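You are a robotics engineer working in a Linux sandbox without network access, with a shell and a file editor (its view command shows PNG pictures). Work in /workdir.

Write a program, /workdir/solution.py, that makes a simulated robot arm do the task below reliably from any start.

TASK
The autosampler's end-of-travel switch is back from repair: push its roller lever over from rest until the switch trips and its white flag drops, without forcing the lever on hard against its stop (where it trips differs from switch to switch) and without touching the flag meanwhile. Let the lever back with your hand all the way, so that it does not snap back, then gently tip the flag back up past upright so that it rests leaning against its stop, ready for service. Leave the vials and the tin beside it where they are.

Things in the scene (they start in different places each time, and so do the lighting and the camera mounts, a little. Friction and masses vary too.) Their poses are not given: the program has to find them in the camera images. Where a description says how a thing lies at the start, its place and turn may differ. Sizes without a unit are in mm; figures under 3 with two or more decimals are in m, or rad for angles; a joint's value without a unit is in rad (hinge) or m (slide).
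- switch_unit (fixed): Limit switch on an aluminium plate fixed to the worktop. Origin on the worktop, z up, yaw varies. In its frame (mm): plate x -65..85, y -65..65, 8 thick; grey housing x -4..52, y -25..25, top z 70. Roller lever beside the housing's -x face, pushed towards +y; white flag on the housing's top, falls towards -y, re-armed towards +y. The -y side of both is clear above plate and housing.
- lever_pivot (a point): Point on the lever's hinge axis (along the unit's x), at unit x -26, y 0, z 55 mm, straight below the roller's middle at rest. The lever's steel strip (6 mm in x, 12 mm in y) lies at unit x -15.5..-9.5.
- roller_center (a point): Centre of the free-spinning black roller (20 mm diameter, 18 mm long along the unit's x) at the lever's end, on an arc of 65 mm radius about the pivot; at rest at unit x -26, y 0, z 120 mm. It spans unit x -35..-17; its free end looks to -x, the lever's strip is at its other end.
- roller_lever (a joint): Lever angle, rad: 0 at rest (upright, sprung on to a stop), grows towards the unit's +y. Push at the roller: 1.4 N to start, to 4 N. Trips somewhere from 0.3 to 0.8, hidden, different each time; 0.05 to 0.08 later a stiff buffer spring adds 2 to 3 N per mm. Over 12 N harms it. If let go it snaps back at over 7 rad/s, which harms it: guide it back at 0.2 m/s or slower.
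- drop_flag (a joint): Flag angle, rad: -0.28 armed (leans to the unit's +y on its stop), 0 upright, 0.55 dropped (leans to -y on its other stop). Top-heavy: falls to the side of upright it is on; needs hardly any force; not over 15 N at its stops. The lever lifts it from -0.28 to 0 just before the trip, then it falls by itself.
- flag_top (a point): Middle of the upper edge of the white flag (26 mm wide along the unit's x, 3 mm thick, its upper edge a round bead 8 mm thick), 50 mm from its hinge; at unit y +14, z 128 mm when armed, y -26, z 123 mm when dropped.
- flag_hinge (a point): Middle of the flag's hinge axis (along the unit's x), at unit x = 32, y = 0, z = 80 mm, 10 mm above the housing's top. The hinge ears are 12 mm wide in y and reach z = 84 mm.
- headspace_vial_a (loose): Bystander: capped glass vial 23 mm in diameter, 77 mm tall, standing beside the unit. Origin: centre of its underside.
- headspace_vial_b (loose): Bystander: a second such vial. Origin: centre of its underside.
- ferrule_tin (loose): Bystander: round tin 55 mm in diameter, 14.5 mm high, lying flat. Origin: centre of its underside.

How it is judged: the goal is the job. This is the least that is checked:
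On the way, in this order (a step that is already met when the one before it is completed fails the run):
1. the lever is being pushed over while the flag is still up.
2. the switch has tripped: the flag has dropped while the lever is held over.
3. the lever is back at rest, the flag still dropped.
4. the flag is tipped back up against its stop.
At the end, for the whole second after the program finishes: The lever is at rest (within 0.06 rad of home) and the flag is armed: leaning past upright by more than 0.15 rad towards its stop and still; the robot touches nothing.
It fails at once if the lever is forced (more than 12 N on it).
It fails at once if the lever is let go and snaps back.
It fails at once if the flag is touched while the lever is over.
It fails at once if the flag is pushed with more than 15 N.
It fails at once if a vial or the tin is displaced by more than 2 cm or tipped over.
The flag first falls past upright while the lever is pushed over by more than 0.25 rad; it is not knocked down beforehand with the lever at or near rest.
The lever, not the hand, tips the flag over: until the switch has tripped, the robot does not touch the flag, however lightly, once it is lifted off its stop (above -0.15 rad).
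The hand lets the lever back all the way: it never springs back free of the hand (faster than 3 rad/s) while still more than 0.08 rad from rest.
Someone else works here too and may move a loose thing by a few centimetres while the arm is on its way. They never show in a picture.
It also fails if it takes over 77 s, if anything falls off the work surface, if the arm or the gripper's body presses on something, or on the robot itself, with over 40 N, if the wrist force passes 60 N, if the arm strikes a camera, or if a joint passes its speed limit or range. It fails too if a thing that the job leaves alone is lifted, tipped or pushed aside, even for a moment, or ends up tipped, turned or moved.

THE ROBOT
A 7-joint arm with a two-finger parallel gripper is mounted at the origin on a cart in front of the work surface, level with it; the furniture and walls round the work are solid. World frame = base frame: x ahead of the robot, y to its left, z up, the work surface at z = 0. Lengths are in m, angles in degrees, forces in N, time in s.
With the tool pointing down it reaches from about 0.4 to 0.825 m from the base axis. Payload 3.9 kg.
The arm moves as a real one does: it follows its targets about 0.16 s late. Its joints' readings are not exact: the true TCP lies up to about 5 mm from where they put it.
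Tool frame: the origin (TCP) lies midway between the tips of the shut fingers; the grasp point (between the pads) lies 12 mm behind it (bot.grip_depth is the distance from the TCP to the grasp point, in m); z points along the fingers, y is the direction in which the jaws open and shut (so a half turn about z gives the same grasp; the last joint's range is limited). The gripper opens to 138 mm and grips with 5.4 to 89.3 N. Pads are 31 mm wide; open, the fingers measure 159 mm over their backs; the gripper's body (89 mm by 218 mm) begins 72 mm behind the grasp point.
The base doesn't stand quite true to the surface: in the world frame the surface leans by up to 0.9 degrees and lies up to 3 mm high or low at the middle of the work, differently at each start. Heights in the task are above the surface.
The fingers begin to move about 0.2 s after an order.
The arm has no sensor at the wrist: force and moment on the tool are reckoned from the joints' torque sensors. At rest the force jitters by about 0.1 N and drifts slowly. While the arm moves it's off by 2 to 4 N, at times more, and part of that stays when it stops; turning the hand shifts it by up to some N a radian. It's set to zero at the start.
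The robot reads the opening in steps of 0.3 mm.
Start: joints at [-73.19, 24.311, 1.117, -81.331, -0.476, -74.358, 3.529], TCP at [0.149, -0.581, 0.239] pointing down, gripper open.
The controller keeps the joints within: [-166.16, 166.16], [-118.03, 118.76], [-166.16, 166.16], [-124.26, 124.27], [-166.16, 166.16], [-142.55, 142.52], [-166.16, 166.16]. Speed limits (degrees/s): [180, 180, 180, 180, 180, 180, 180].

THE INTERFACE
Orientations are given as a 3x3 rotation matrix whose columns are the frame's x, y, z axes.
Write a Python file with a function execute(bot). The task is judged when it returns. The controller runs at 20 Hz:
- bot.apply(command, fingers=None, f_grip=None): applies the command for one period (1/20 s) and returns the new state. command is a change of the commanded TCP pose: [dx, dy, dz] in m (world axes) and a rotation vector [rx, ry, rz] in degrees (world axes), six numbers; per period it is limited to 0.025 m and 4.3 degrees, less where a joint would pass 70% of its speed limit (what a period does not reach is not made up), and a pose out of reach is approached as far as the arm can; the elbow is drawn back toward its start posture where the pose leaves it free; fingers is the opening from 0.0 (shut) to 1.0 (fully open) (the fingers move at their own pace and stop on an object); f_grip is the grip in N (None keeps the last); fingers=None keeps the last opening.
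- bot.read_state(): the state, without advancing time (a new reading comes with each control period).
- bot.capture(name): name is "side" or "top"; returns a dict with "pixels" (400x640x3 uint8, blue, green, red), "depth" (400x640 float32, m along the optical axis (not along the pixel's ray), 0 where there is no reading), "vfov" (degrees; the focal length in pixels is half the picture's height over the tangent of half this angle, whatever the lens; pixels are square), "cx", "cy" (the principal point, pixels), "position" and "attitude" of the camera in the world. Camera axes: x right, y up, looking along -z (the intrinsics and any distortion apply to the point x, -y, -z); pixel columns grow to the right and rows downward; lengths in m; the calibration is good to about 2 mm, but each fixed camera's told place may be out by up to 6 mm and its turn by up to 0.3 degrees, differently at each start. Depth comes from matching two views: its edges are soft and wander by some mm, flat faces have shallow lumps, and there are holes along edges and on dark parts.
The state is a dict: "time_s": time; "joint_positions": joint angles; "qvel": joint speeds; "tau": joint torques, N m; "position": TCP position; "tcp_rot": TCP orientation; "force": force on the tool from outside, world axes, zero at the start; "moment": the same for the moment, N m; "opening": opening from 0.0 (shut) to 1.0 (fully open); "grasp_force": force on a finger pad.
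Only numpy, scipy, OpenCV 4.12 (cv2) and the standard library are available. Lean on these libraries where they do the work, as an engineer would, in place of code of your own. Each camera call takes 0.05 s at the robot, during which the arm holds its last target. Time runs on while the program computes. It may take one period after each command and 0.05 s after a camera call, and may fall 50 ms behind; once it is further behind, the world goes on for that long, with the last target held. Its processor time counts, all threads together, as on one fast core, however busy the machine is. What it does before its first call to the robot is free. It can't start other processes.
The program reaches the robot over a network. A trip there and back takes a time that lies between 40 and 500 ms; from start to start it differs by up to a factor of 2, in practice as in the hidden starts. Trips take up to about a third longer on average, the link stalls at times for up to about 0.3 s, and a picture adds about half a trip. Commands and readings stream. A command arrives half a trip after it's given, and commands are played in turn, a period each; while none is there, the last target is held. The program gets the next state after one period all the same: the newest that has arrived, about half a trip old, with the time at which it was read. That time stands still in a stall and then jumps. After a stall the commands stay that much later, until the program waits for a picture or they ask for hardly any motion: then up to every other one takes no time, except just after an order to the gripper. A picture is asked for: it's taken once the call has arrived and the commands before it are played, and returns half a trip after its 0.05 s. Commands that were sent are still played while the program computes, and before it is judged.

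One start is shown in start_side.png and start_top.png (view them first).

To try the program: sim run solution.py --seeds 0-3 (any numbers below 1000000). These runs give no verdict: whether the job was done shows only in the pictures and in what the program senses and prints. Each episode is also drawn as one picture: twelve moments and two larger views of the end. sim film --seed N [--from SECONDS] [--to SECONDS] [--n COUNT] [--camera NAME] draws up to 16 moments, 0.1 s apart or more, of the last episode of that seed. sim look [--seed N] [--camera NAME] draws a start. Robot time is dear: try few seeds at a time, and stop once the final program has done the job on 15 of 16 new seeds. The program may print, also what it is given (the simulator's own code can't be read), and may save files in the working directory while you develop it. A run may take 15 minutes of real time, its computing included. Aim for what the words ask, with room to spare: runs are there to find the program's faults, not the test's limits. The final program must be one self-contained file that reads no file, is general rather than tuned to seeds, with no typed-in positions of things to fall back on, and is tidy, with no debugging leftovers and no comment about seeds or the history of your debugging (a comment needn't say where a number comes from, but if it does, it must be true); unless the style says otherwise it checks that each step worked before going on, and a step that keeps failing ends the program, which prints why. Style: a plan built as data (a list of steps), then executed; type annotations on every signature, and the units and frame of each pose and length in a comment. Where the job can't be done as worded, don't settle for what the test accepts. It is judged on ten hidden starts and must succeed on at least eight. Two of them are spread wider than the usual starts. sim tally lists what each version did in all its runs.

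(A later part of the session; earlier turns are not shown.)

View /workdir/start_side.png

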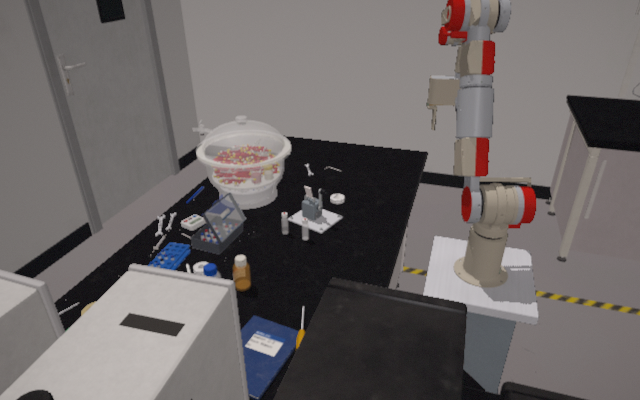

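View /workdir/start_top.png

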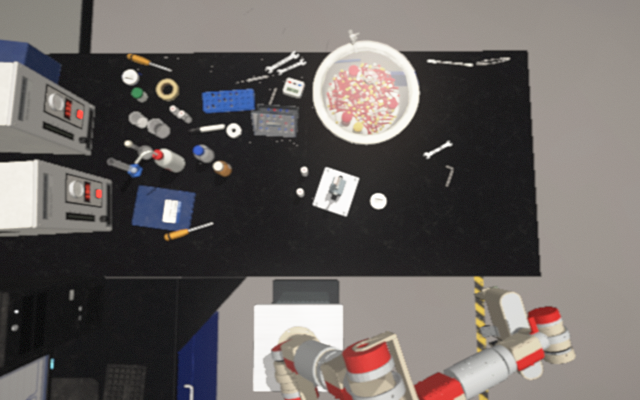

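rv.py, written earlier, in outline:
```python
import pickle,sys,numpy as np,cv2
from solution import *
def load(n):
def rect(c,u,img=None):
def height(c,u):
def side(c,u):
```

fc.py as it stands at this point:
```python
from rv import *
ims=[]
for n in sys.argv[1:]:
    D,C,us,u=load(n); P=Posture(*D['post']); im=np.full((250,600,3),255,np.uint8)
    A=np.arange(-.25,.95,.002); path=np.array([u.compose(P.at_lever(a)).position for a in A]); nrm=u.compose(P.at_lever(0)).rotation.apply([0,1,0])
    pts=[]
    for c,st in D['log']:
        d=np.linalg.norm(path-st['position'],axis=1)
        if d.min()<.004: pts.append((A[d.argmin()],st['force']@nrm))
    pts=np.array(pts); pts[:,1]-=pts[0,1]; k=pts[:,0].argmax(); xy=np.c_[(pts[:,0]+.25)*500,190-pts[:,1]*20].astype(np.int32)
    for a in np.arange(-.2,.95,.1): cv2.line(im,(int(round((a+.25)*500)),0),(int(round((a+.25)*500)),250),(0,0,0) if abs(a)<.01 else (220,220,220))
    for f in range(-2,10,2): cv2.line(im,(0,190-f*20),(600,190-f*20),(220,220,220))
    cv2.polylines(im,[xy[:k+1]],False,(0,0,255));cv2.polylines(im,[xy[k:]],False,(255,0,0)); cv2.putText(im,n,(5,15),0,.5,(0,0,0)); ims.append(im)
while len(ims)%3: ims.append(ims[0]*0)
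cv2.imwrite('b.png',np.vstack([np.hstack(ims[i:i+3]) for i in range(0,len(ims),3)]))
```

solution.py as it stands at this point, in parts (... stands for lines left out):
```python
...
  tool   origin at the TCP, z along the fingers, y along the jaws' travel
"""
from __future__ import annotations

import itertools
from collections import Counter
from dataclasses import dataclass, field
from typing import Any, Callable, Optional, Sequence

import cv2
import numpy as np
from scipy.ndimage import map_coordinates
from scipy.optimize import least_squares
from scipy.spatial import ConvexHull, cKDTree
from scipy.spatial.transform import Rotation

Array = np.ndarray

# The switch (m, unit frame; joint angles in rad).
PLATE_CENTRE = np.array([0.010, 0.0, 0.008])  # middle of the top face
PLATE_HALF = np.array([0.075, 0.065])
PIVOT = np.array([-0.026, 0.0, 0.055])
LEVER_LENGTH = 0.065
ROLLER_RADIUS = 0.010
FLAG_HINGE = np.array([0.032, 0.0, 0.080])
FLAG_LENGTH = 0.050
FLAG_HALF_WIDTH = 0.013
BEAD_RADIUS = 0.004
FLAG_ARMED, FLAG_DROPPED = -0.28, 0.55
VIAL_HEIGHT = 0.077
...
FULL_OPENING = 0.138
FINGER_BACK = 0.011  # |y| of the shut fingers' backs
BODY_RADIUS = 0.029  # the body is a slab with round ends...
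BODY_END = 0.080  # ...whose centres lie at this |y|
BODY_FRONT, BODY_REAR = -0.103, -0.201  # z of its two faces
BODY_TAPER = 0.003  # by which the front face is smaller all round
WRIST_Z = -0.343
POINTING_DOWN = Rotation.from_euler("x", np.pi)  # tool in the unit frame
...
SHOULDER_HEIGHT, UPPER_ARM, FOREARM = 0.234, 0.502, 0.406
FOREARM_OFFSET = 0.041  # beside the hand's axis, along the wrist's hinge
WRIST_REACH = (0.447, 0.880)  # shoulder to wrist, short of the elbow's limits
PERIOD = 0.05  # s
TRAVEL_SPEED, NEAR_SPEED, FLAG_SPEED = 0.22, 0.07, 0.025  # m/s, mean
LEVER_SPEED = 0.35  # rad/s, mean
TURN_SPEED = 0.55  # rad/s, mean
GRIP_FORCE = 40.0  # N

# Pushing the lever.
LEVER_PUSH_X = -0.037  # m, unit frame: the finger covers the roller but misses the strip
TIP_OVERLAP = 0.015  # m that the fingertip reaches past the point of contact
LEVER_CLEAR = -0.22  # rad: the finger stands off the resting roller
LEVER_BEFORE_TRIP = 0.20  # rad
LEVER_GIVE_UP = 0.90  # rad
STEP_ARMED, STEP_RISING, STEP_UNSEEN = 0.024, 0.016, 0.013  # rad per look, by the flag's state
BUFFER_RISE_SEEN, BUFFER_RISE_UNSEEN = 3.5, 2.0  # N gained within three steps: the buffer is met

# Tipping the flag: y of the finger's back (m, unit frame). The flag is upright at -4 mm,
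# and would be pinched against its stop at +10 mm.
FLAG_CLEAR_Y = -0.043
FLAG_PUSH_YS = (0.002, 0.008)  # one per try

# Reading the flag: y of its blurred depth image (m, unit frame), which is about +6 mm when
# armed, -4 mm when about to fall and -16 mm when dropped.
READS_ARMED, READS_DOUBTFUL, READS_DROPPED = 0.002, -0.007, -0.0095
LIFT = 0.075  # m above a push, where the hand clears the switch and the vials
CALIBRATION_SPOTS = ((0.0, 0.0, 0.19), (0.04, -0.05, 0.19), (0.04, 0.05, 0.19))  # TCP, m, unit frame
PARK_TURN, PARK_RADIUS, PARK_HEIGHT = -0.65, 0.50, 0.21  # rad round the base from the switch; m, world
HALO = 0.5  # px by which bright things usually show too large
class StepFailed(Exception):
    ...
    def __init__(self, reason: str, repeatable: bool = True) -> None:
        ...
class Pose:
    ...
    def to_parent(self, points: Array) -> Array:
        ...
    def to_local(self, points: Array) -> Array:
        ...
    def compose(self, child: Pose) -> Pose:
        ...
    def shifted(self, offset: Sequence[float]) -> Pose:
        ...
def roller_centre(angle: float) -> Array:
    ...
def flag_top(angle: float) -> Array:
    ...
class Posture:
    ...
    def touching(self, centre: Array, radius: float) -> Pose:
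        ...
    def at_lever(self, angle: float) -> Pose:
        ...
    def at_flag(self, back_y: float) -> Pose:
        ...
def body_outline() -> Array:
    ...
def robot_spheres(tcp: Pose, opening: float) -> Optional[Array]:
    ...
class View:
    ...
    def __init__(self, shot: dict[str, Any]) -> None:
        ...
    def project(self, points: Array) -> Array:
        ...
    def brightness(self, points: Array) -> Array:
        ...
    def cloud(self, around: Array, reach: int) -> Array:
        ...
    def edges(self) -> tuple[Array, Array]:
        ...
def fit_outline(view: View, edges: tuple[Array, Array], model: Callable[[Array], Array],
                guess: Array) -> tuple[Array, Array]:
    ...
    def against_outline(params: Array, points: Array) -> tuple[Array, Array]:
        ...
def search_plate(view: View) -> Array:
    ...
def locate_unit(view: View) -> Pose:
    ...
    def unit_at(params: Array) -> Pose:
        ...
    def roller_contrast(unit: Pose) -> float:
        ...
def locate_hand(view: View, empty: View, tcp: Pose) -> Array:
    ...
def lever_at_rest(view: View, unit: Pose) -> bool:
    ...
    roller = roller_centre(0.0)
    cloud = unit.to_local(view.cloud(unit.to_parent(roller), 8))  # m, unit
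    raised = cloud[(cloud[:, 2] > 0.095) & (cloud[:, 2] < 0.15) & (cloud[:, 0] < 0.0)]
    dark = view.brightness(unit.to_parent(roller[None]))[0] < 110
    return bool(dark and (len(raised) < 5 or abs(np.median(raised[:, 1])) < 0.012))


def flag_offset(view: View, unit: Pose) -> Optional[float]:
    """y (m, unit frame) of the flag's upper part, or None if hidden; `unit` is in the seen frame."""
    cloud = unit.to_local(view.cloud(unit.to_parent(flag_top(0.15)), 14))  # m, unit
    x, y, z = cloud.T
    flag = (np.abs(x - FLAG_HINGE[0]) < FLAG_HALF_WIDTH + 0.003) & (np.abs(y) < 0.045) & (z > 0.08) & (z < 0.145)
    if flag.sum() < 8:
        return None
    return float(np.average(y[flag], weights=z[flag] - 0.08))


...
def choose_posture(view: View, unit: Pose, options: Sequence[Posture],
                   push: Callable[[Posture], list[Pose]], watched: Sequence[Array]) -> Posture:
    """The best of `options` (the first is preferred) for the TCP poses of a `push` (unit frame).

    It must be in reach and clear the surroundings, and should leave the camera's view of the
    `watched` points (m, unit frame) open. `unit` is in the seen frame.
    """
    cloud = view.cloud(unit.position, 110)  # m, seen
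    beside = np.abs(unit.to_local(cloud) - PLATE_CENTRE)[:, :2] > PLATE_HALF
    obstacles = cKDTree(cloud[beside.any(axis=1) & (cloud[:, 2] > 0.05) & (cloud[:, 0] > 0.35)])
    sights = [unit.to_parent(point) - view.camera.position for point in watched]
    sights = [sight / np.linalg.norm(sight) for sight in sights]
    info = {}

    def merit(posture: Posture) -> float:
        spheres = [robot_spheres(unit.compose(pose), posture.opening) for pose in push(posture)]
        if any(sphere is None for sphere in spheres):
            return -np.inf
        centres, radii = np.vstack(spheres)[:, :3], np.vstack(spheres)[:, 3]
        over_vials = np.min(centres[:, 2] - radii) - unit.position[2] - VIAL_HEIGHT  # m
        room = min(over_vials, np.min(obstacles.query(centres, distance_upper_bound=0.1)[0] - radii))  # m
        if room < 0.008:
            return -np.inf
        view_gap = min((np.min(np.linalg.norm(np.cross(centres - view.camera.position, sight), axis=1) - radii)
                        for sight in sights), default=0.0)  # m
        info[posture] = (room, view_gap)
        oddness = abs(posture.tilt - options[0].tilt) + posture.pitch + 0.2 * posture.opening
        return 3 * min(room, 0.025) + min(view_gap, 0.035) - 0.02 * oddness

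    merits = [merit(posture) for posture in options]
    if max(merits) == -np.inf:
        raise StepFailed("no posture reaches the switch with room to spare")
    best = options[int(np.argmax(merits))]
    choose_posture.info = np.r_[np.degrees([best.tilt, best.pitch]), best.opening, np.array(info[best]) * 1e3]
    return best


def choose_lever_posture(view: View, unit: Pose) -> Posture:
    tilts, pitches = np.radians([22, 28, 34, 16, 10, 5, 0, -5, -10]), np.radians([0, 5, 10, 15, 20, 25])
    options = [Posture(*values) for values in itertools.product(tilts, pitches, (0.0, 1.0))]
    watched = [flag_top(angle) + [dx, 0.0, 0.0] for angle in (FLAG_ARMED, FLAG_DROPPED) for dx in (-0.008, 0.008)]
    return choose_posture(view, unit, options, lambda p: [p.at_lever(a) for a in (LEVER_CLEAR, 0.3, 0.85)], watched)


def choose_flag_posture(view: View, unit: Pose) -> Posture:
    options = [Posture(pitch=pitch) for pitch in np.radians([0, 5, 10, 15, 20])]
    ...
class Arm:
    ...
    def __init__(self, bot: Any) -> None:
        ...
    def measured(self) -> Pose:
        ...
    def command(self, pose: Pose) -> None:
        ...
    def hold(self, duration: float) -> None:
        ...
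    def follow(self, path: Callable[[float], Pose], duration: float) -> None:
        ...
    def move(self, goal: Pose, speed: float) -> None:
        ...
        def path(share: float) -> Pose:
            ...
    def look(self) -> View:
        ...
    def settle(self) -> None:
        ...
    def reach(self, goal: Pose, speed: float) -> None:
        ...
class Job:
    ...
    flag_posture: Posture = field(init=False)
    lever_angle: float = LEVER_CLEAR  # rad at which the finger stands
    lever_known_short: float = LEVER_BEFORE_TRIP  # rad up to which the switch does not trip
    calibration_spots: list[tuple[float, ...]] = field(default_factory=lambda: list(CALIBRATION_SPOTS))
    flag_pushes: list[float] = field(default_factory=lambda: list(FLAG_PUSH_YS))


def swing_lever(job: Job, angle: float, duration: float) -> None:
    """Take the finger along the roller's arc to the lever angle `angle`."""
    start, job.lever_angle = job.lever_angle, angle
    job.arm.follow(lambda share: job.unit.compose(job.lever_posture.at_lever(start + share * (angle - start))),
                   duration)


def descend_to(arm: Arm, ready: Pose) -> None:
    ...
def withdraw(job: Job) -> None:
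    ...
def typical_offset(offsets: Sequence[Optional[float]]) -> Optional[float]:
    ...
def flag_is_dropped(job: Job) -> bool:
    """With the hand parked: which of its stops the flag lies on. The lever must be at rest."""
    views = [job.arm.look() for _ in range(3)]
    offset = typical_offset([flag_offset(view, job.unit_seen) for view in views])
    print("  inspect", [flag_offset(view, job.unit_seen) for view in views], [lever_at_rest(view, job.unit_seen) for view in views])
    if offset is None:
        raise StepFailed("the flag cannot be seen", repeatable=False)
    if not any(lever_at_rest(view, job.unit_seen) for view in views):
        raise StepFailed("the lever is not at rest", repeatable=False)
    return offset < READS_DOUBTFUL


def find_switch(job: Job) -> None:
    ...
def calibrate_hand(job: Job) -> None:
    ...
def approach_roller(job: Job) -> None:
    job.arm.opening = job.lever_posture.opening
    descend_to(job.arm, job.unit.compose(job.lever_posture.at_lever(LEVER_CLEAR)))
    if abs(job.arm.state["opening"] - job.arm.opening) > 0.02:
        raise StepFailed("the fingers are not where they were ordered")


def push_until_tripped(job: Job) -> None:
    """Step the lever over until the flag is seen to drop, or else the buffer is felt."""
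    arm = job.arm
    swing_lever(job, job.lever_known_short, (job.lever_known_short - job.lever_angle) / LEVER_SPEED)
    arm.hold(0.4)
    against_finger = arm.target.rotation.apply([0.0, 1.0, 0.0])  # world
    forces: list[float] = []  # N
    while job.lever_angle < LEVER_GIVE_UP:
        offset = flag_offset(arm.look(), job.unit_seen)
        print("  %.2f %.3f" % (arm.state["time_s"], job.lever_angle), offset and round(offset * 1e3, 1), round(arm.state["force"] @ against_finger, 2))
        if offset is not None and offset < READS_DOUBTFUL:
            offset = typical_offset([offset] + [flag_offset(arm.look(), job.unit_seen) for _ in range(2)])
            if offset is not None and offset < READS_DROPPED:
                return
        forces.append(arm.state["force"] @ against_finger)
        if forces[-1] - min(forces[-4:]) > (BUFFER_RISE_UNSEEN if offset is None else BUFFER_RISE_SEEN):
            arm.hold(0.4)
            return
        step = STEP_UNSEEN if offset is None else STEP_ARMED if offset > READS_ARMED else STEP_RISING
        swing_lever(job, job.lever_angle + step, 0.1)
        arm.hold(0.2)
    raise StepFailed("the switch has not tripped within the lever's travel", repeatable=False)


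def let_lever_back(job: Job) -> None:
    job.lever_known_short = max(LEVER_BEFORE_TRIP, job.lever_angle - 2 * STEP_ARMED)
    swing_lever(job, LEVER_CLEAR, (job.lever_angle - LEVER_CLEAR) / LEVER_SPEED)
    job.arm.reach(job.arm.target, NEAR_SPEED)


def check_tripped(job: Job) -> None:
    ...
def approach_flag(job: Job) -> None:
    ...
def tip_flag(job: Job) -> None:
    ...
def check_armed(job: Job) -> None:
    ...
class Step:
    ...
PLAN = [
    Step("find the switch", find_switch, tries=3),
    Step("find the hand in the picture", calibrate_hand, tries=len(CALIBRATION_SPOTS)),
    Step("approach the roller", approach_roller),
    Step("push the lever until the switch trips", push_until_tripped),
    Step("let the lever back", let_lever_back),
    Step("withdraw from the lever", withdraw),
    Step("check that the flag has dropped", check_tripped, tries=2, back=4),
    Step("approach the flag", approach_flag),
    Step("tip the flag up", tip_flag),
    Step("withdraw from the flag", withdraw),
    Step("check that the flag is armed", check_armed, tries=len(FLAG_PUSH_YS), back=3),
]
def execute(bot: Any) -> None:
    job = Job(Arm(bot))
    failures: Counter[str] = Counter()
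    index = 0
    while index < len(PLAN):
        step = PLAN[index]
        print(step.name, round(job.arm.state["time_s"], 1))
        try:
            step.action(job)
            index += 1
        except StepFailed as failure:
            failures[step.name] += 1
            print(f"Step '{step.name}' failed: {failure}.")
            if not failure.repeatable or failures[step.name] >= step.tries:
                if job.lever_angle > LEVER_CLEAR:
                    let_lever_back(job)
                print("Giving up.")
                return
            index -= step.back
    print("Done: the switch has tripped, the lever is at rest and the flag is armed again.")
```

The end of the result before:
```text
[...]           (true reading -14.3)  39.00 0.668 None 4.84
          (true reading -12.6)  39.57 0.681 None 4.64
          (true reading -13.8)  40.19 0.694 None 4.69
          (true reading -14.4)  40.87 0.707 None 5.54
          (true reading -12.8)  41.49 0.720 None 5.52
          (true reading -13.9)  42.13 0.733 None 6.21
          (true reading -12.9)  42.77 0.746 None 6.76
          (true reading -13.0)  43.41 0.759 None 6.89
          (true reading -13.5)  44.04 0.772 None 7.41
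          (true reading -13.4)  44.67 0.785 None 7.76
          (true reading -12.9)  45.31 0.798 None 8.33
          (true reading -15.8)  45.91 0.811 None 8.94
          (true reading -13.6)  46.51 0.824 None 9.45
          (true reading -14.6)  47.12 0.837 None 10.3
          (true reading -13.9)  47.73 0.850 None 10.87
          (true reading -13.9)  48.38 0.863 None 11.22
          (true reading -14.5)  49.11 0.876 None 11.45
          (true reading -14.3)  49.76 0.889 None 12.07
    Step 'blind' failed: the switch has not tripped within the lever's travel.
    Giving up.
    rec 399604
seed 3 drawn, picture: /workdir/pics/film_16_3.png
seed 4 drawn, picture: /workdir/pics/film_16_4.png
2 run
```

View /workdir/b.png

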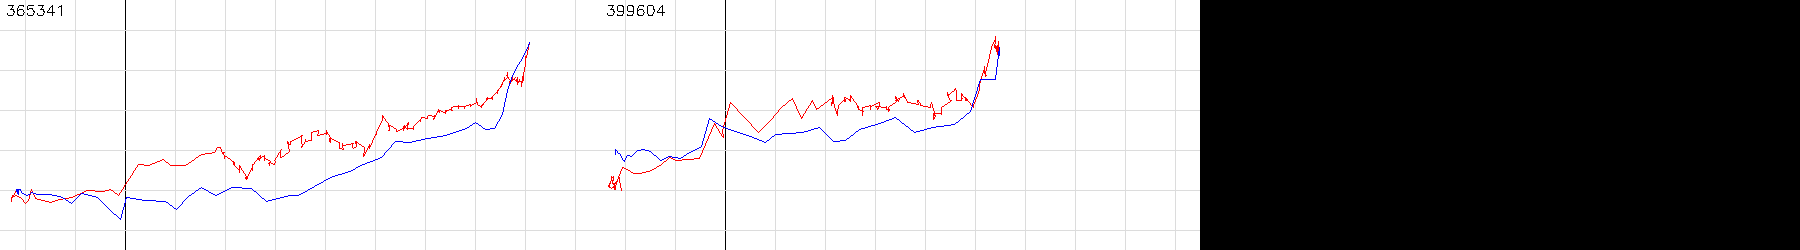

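```bash
cd /workdir; cat > lag.py <<'E'
from rv import *
np.set_printoptions(precision=1,suppress=True,linewidth=200)
for n in sys.argv[1:]:
    D,C,us,u=load(n); P=Posture(*D['post']); print(n); row=[]
    for nm,c,st,a,k in C:
        if a and a>0:
            t=u.compose(P.at_lever(a)); e=t.position-st['position']; tan=u.rotation.apply([0,np.cos(a),-np.sin(a)])
            row.append('%.3f lag %.2f side %.1f F %.1f'%(a,e@tan*1e3,np.linalg.norm(e-(e@tan)*tan)*1e3,st['force']@t.rotation.apply([0,1,0])))
    for i in range(0,len(row),4): print(' | '.join(row[i:i+4]))
E
python3 lag.py 365341 399604 402507 361405 385646
```

```text
365341
0.200 lag 0.22 side 0.1 F 1.9 | 0.213 lag -0.32 side 0.3 F 1.6 | 0.226 lag -0.10 side 0.1 F 1.1 | 0.239 lag -0.28 side 0.3 F 0.7
0.252 lag -0.15 side 0.0 F 1.2 | 0.265 lag -0.17 side 0.3 F 1.8 | 0.278 lag -0.17 side 0.0 F 1.6 | 0.291 lag 0.01 side 0.3 F 1.6
0.304 lag 0.31 side 0.1 F 1.4 | 0.317 lag 0.24 side 0.3 F 2.2 | 0.330 lag 0.12 side 0.0 F 2.1 | 0.343 lag -0.76 side 0.2 F 2.9
0.356 lag -0.31 side 0.1 F 2.6 | 0.369 lag -0.14 side 0.2 F 2.5 | 0.382 lag -0.31 side 0.1 F 3.1 | 0.395 lag -0.45 side 0.1 F 3.1
0.408 lag -0.12 side 0.1 F 2.9 | 0.421 lag -0.49 side 0.1 F 2.6 | 0.434 lag -0.12 side 0.1 F 2.3 | 0.447 lag -0.48 side 0.1 F 2.5
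0.460 lag -0.07 side 0.1 F 2.4 | 0.473 lag -0.33 side 0.1 F 2.3 | 0.486 lag -0.19 side 0.1 F 2.3 | 0.499 lag -0.17 side 0.1 F 3.0
0.512 lag -0.16 side 0.1 F 3.5 | 0.525 lag -0.32 side 0.1 F 3.4 | 0.538 lag -0.20 side 0.1 F 3.2 | 0.551 lag -0.37 side 0.2 F 3.1
0.564 lag -0.44 side 0.3 F 3.4 | 0.577 lag 0.07 side 0.0 F 3.3 | 0.590 lag -0.01 side 0.1 F 3.6 | 0.603 lag -0.07 side 0.1 F 3.7
0.616 lag -0.08 side 0.2 F 3.9 | 0.629 lag 0.15 side 0.3 F 4.2 | 0.642 lag 0.12 side 0.3 F 4.0 | 0.655 lag 0.16 side 0.3 F 4.1
0.668 lag 0.17 side 0.3 F 4.4 | 0.681 lag 0.22 side 0.3 F 4.3 | 0.694 lag 0.30 side 0.3 F 4.4 | 0.707 lag 0.37 side 0.4 F 4.6
0.720 lag 0.47 side 0.4 F 4.3 | 0.733 lag 0.64 side 0.4 F 4.8 | 0.746 lag 0.86 side 0.4 F 4.7 | 0.759 lag 1.00 side 0.4 F 5.1
0.772 lag 1.23 side 0.5 F 5.4 | 0.785 lag 1.72 side 0.7 F 5.7 | 0.798 lag 2.22 side 0.8 F 5.9 | 0.811 lag 2.70 side 1.0 F 5.7
0.824 lag 3.22 side 1.2 F 5.8 | 0.837 lag 3.73 side 1.4 F 5.7 | 0.850 lag 4.29 side 1.6 F 5.8 | 0.863 lag 4.80 side 1.8 F 5.6
0.876 lag 5.31 side 2.1 F 5.4 | 0.889 lag 5.83 side 2.3 F 5.8
399604
0.200 lag -0.82 side 0.2 F 2.5 | 0.213 lag -0.16 side 0.1 F 2.5 | 0.226 lag 0.23 side 0.1 F 1.8 | 0.239 lag 0.10 side 0.2 F 2.3
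0.252 lag -0.04 side 0.1 F 2.5 | 0.265 lag -0.30 side 0.1 F 2.1 | 0.278 lag -0.19 side 0.1 F 1.6 | 0.291 lag -0.25 side 0.1 F 1.9
0.304 lag -0.24 side 0.1 F 2.2 | 0.317 lag -0.24 side 0.1 F 1.9 | 0.330 lag 0.21 side 0.1 F 1.8 | 0.343 lag -0.33 side 0.1 F 2.3
0.356 lag -0.31 side 0.2 F 2.5 | 0.369 lag 0.46 side 0.0 F 2.2 | 0.382 lag -0.10 side 0.1 F 2.2 | 0.395 lag 0.29 side 0.1 F 2.1
0.408 lag 0.01 side 0.0 F 1.9 | 0.421 lag 0.12 side 0.2 F 1.6 | 0.434 lag 0.18 side 0.1 F 1.7 | 0.447 lag -0.23 side 0.0 F 2.3
0.460 lag 0.08 side 0.2 F 2.6 | 0.473 lag 0.05 side 0.1 F 2.2 | 0.486 lag 0.34 side 0.1 F 2.5 | 0.499 lag 0.29 side 0.2 F 2.0
0.512 lag 0.54 side 0.1 F 2.4 | 0.525 lag 0.43 side 0.2 F 3.9 | 0.538 lag 1.11 side 0.4 F 3.5 | 0.551 lag 1.57 side 0.6 F 4.2
0.564 lag 2.04 side 0.9 F 5.0 | 0.577 lag 2.36 side 1.0 F 5.4 | 0.590 lag 3.15 side 1.4 F 5.3 | 0.603 lag 4.04 side 1.7 F 5.0
0.616 lag 4.67 side 2.0 F 4.9 | 0.629 lag 5.42 side 2.3 F 4.9 | 0.642 lag 6.11 side 2.7 F 4.5 | 0.655 lag 6.83 side 3.1 F 5.0
0.668 lag 7.53 side 3.5 F 4.8 | 0.681 lag 8.25 side 4.0 F 4.6 | 0.694 lag 8.90 side 4.5 F 4.7 | 0.707 lag 9.29 side 4.8 F 5.5
0.720 lag 9.92 side 5.2 F 5.5 | 0.733 lag 10.40 side 5.6 F 6.2 | 0.746 lag 10.83 side 6.0 F 6.8 | 0.759 lag 11.38 side 6.4 F 6.9
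0.772 lag 11.74 side 6.8 F 7.4 | 0.785 lag 12.03 side 7.2 F 7.8 | 0.798 lag 12.45 side 7.5 F 8.3 | 0.811 lag 12.74 side 7.9 F 8.9
0.824 lag 13.06 side 8.4 F 9.5 | 0.837 lag 13.34 side 8.8 F 10.3 | 0.850 lag 13.60 side 9.3 F 10.9 | 0.863 lag 13.90 side 9.7 F 11.2
0.876 lag 14.11 side 10.2 F 11.4 | 0.889 lag 14.39 side 10.7 F 12.1
402507
0.200 lag -0.03 side 0.2 F -6.6 | 0.230 lag 0.10 side 0.1 F -7.1 | 0.260 lag 0.18 side 0.1 F -6.2 | 0.290 lag 0.17 side 0.1 F -5.4
0.320 lag 0.09 side 0.1 F -5.6 | 0.350 lag 0.08 side 0.1 F -5.2 | 0.380 lag 0.07 side 0.1 F -5.2 | 0.410 lag 0.16 side 0.0 F -5.1
0.440 lag 0.14 side 0.1 F -4.9 | 0.456 lag 0.06 side 0.1 F -5.0 | 0.486 lag 0.28 side 0.1 F -4.6 | 0.516 lag 0.23 side 0.2 F -4.7
0.532 lag 0.02 side 0.6 F -4.5 | 0.562 lag 0.31 side 0.6 F -4.6 | 0.578 lag 0.06 side 0.5 F -4.4 | 0.594 lag 0.07 side 0.4 F -4.5
0.594 lag -0.16 side 0.3 F -4.4 | 0.594 lag -0.17 side 0.3 F -4.5
361405
0.200 lag 0.36 side 1.1 F 4.1 | 0.230 lag -0.74 side 0.5 F 4.1 | 0.260 lag -0.14 side 0.4 F 4.4 | 0.290 lag -0.18 side 0.3 F 4.5
0.320 lag -0.11 side 0.3 F 4.4 | 0.350 lag -0.17 side 0.3 F 4.4 | 0.380 lag -0.27 side 0.3 F 4.6 | 0.396 lag -0.04 side 0.3 F 4.6
0.426 lag -0.40 side 0.4 F 4.3 | 0.456 lag -0.02 side 0.3 F 5.3 | 0.486 lag 1.15 side 0.3 F 5.4 | 0.516 lag 0.53 side 0.3 F 5.9
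0.546 lag 0.15 side 0.3 F 6.0 | 0.562 lag 0.04 side 0.3 F 6.3 | 0.562 lag -0.03 side 0.3 F 6.1 | 0.562 lag -0.03 side 0.2 F 6.1
385646
0.200 lag -1.66 side 0.6 F 3.6 | 0.215 lag -0.90 side 0.4 F 3.3 | 0.230 lag -0.30 side 0.5 F 3.8 | 0.245 lag 0.36 side 0.5 F 3.8
0.260 lag -0.71 side 0.7 F 4.0 | 0.275 lag -0.95 side 0.7 F 3.8 | 0.290 lag -0.45 side 0.8 F 3.6 | 0.305 lag -0.47 side 0.9 F 3.9
0.320 lag -0.11 side 0.7 F 3.5 | 0.335 lag -0.41 side 0.8 F 3.6 | 0.350 lag -0.36 side 0.8 F 3.7 | 0.365 lag -0.34 side 0.9 F 3.6
0.380 lag -0.33 side 0.8 F 4.1 | 0.395 lag -0.36 side 0.8 F 4.3 | 0.410 lag -0.33 side 0.8 F 4.5 | 0.410 lag -0.24 side 0.7 F 4.2
```

```bash
cd /workdir; python3 - <<'E'
import re
s=open('solution.py').read()
def between(a,b,new):
    global s
    i=s.index(a); j=s.index(b,i) if b else len(s); s=s[:i]+new+s[j:]
between('LEVER_GIVE_UP =','\n# Tipping the flag','''LEVER_GIVE_UP = 0.98  # rad
STEP_COARSE, STEP_FINE = 0.024, 0.016  # rad per look; fine once the flag is seen to rise

# Feeling the buffer. The arm yields to it, so the finger falls behind its command.
BUFFER_LAG_SEEN, BUFFER_LAG_UNSEEN = 0.004, 0.002  # m, with and without the flag in sight
BUFFER_LAG_GROWTH = 0.4  # share of the last two steps' travel that was lost
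BUFFER_FORCE_RISE = 3.5  # N gained over the last two steps
''')
between('def push_until_tripped','def let_lever_back','''def buffer_is_met(pushes: Sequence[Push], lag_limit: float) -> bool:
    """Whether the latest steps have run into something stiff; `lag_limit` is in m."""
    before, now = pushes[-3:][0], pushes[-1]
    travel = (now.angle - before.angle) * LEVER_LENGTH  # m
    stalled = now.lag > lag_limit and now.lag - before.lag > BUFFER_LAG_GROWTH * travel
    return stalled or now.force - before.force > BUFFER_FORCE_RISE


def push_until_tripped(job: Job) -> None:
    """Step the lever over until the flag is seen to drop or, failing that, the buffer is felt."""
    arm = job.arm
    swing_lever(job, job.lever_known_short, (job.lever_known_short - job.lever_angle) / LEVER_SPEED)
    arm.hold(0.4)
    forward = arm.target.rotation.apply([0.0, -1.0, 0.0])  # world, out of the finger's back
    pushes: list[Push] = []
    while job.lever_angle < LEVER_GIVE_UP:
        offset = flag_offset(arm.look(), job.unit_seen)
        if offset is not None and offset < READS_DOUBTFUL:
            offset = typical_offset([offset] + [flag_offset(arm.look(), job.unit_seen) for _ in range(2)])
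            if offset is not None and offset < READS_DROPPED:
                return
        pushes.append(Push(job.lever_angle, (arm.target.position - arm.state["position"]) @ forward,
                           -arm.state["force"] @ forward))
        if buffer_is_met(pushes, BUFFER_LAG_UNSEEN if offset is None else BUFFER_LAG_SEEN):
            print("The lever has met its buffer before the flag was seen to drop.")
            return
        rising = offset is not None and offset < READS_ARMED
        swing_lever(job, job.lever_angle + (STEP_FINE if rising else STEP_COARSE), 0.1)
        arm.hold(0.2)
    raise StepFailed("the switch has not tripped within the lever's travel", repeatable=False)


''')
s=s.replace("2 * STEP_ARMED","2 * STEP_COARSE")
s=s.replace('''def swing_lever(''','''class Push(NamedTuple):
    """What one step of the lever felt like, normal to the finger's back."""

    angle: float  # rad, commanded
    lag: float  # m by which the finger is short of its command
    force: float  # N, with an unknown offset


def swing_lever(''',1)
s=s.replace("Callable, Optional","Callable, NamedTuple, Optional")
s=s.replace('''    x, y, z = cloud.T
''','''    sweep = view.project(unit.to_parent(np.array([flag_top(a) for a in np.linspace(FLAG_ARMED, FLAG_DROPPED, 6)])))
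    overhead = view.project(unit.to_parent(cloud[cloud[:, 2] > 0.17]))  # px, parts of the robot
    if np.any(cdist(overhead, sweep) < 6):
        return None
    x, y, z = cloud.T
''')
s=s.replace("from scipy.spatial.transform","from scipy.spatial.distance import cdist\nfrom scipy.spatial.transform")
s=re.sub(r'\n *print\("  [^\n]*','',s)
s=s.replace('''        print(step.name, round(job.arm.state["time_s"], 1))\n''','')
for l in("    info = {}\n","        info[posture] = (room, view_gap)\n"): s=s.replace(l,'')
between("    best = options[int(","\n\n\ndef choose_lever_posture","    return options[int(np.argmax(merits))]")
open('solution.py','w').write(s)
w=open('wrap.txt').read()
w+='''
def _trace():
    def timed(st):
        def f(job):
            t=job.arm.state['time_s']; k=len(job.arm.bot.log); _marks.append((st.name,k))
            try: st.action(job)
            finally:
                if st.action is find_switch and hasattr(job,'lever_posture'):
                    p=job.lever_posture; u=job.unit_seen; print('r %.3f az %.0f yaw %.0f'%(np.hypot(*u.position[:2]),np.degrees(np.arctan2(u.position[1],u.position[0])),u.rotation.as_euler('zyx',degrees=True)[0]),'posture',np.degrees([p.tilt,p.pitch]).round(),p.opening,'flag pitch %.2f'%job.flag_posture.pitch)
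                if st.action is calibrate_hand and hasattr(job,'unit'): print('hand',((job.unit_seen.position-job.unit.position)*1e3).round(1))
                if _read: print('%.1f %s a=%.3f lag=%.1f'%(t,st.name[:14],job.lever_angle,np.linalg.norm(job.arm.target.position-job.arm.state['position'])*1e3),' '.join(_read[-12:]),'hidden',_read.count('-')); _read.clear()
        return Step(st.name,f,st.tries,st.back)
    PLAN[:]=[timed(s) for s in PLAN]
_read=[];_marks=[];_fo=flag_offset
def flag_offset(v,u):
    o=_fo(v,u); _read.append('-' if o is None else '%.0f'%(o*1e3)); return o
_trace()
'''
w=w.replace("dict(log=r.log,","dict(marks=_marks,log=r.log,")
open('wrap.txt','w').write(w)
E
cat solution.py wrap.txt > dev.py; cp dev.py blind.py; cat >> blind.py <<'E'
_f2=flag_offset; _p=PLAN[3].action
def blind(job):
    def f(v,u): _f2(v,u); return None
    globals()['flag_offset']=f
    try: _p(job)
    finally: globals()['flag_offset']=_f2
PLAN[3]=Step('blind',blind)
E
sim run blind.py --seeds 3,4
```

```text
seed 3: ran (49.93 s, 0.23 s of it while the program computed)
  peaks (forces smoothed over 0.04 s; joint_speed as a share of its limit): {'wrist_N': 8.62, 'joint_speed': 0.41}
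  printed:
    r 0.527 az -30 yaw 14 posture [10. 20.] 1.0 flag pitch 0.00
    hand [ 1.8 -2.8  5.7]
    The lever has met its buffer before the flag was seen to drop.
    11.1 push the lever a=0.824 lag=3.0 -1 2 -1 1 -9 -6 -3 -5 -16 -13 -17 -16 hidden 0
    36.0 check that the a=-0.220 lag=0.9 -15 -15 -15 hidden 0
    47.6 check that the a=-0.220 lag=0.6 5 6 7 hidden 0
    Done: the switch has tripped, the lever is at rest and the flag is armed again.
    rec 365341
seed 4: ran (46.34 s, 0.23 s of it while the program computed)
  peaks (forces smoothed over 0.04 s; joint_speed as a share of its limit): {'wrist_N': 7.5, 'joint_speed': 0.46}
  printed:
    r 0.614 az -0 yaw -4 posture [22. 15.] 0.0 flag pitch 0.00
    hand [-4.6  1.2 -7.6]
    The lever has met its buffer before the flag was seen to drop.
    14.5 push the lever a=0.560 lag=2.1 7 3 5 6 1 0 3 0 -15 -14 -18 -16 hidden 0
    32.0 check that the a=-0.220 lag=0.9 -14 -12 -15 hidden 0
    44.0 check that the a=-0.220 lag=0.7 6 8 8 hidden 0
    Done: the switch has tripped, the lever is at rest and the flag is armed again.
    rec 399604
seed 3 drawn, picture: /workdir/pics/film_18_3.png
seed 4 drawn, picture: /workdir/pics/film_18_4.png
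2 run
```

```bash
cd /workdir; rm rec/*; sim run dev.py --seeds 14,100-103; cat > ph.py <<'E'
from rv import *
import glob
ims=[]
for fn in sorted(glob.glob('rec/*.pkl')):
    n=fn[4:-4]; D,C,us,u=load(n); im=np.full((220,1800,3),255,np.uint8)
    L=[l[1] for l in D['log']]; t=np.array([s['time_s'] for s in L]); F=u.rotation.inv().apply([s['force'] for s in L]); F-=np.median(F[t>6],0)
    for f in range(-8,9,2): cv2.line(im,(0,110-f*12),(1800,110-f*12),(225,225,225))
    for k,c in enumerate([(0,0,255),(0,150,0),(255,0,0)]): cv2.polylines(im,[np.c_[t*30,110-F[:,k]*12].astype(np.int32)],False,c)
    for nm,k in D['marks']:
        x=int(t[min(k,len(t)-1)]*30); cv2.line(im,(x,0),(x,220),(0,0,0)); cv2.putText(im,nm[:8],(x+2,12),0,.4,(0,0,0))
    cv2.putText(im,n,(5,210),0,.5,(0,0,0)); ims.append(im)
cv2.imwrite('b.png',np.vstack(ims))
E
python3 ph.py; python3 fc.py $(ls rec | sed 's/.pkl//'); cp b.png c.png; python3 ph.py
```

View /workdir/b.png

View /workdir/c.png

```text
seed 14: ran (47.86 s, 0.23 s of it while the program computed)
  peaks (forces smoothed over 0.04 s; joint_speed as a share of its limit): {'wrist_N': 6.44, 'joint_speed': 0.4}
  printed:
    r 0.539 az -11 yaw 41 posture [16. 25.] 1.0 flag pitch 0.00
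    hand [ 2.   8.7 -1.6]
    14.6 push the lever a=0.496 lag=0.5 -0 3 4 -2 -1 -4 -2 -1 -4 -16 -16 -14 hidden 0
    33.0 check that the a=-0.220 lag=0.5 -16 -17 -17 hidden 0
    45.4 check that the a=-0.220 lag=0.4 6 7 9 hidden 0
    Done: the switch has tripped, the lever is at rest and the flag is armed again.
    rec 351698
seed 100: ran (46.69 s, 0.22 s of it while the program computed)
  peaks (forces smoothed over 0.04 s; joint_speed as a share of its limit): {'wrist_N': 3.52, 'joint_speed': 0.54}
  printed:
    r 0.557 az -7 yaw -19 posture [22. 15.] 0.0 flag pitch 0.00
    hand [ 4.3 -5.   1.8]
    13.9 push the lever a=0.432 lag=0.1 4 2 3 2 -0 -1 0 -3 -2 -16 -16 -14 hidden 0
    31.7 check that the a=-0.220 lag=0.4 -17 -19 -13 hidden 0
    43.9 check that the a=-0.220 lag=0.7 8 6 5 hidden 0
    Done: the switch has tripped, the lever is at rest and the flag is armed again.
    rec 365694
seed 101: ran (53.89 s, 0.23 s of it while the program computed)
  peaks (forces smoothed over 0.04 s; joint_speed as a share of its limit): {'wrist_N': 5.28, 'joint_speed': 0.51}
  printed:
    r 0.569 az -10 yaw -0 posture [22. 15.] 0.0 flag pitch 0.00
    hand [ 1.2  1.2 -5.3]
    15.7 push the lever a=0.632 lag=0.1 1 -1 3 -0 -1 0 -0 -6 -3 -7 -15 -16 hidden 0
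    38.6 check that the a=-0.220 lag=0.5 -17 -17 -14 hidden 0
    51.4 check that the a=-0.220 lag=0.6 9 10 9 hidden 0
    Done: the switch has tripped, the lever is at rest and the flag is armed again.
    rec 345039
seed 102: ran (44.29 s, 0.23 s of it while the program computed)
  peaks (forces smoothed over 0.04 s; joint_speed as a share of its limit): {'wrist_N': 3.79, 'joint_speed': 0.45}
  printed:
    r 0.583 az 8 yaw -20 posture [22. 10.] 0.0 flag pitch 0.00
    hand [7.1 3.2 4.3]
    14.6 push the lever a=0.440 lag=0.1 6 1 4 -1 4 -1 -3 -4 2 -23 -19 -22 hidden 0
    30.9 check that the a=-0.220 lag=0.8 -25 -19 -20 hidden 0
    41.8 check that the a=-0.220 lag=0.2 7 8 6 hidden 0
    Done: the switch has tripped, the lever is at rest and the flag is armed again.
    rec 390784
seed 103: ran (44.17 s, 0.27 s of it while the program computed)
  peaks (forces smoothed over 0.04 s; joint_speed as a share of its limit): {'wrist_N': 3.99, 'joint_speed': 0.42}
  printed:
    r 0.607 az -19 yaw -2 posture [22. 15.] 0.0 flag pitch 0.00
    hand [ 2.5 11.4 -8.5]
    14.5 push the lever a=0.376 lag=0.3 3 -1 2 0 -2 -3 -2 -5 -3 -16 -19 -20 hidden 0
    29.7 check that the a=-0.220 lag=0.8 -13 -19 -17 hidden 0
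    41.7 check that the a=-0.220 lag=1.7 6 7 6 hidden 0
    Done: the switch has tripped, the lever is at rest and the flag is armed again.
    rec 361575
seed 14 drawn, picture: /workdir/pics/film_23_14.png
seed 100 drawn, picture: /workdir/pics/film_23_100.png
seed 101 drawn, picture: /workdir/pics/film_23_101.png
seed 102 drawn, picture: /workdir/pics/film_23_102.png
seed 103 drawn, picture: /workdir/pics/film_23_103.png
5 run
```

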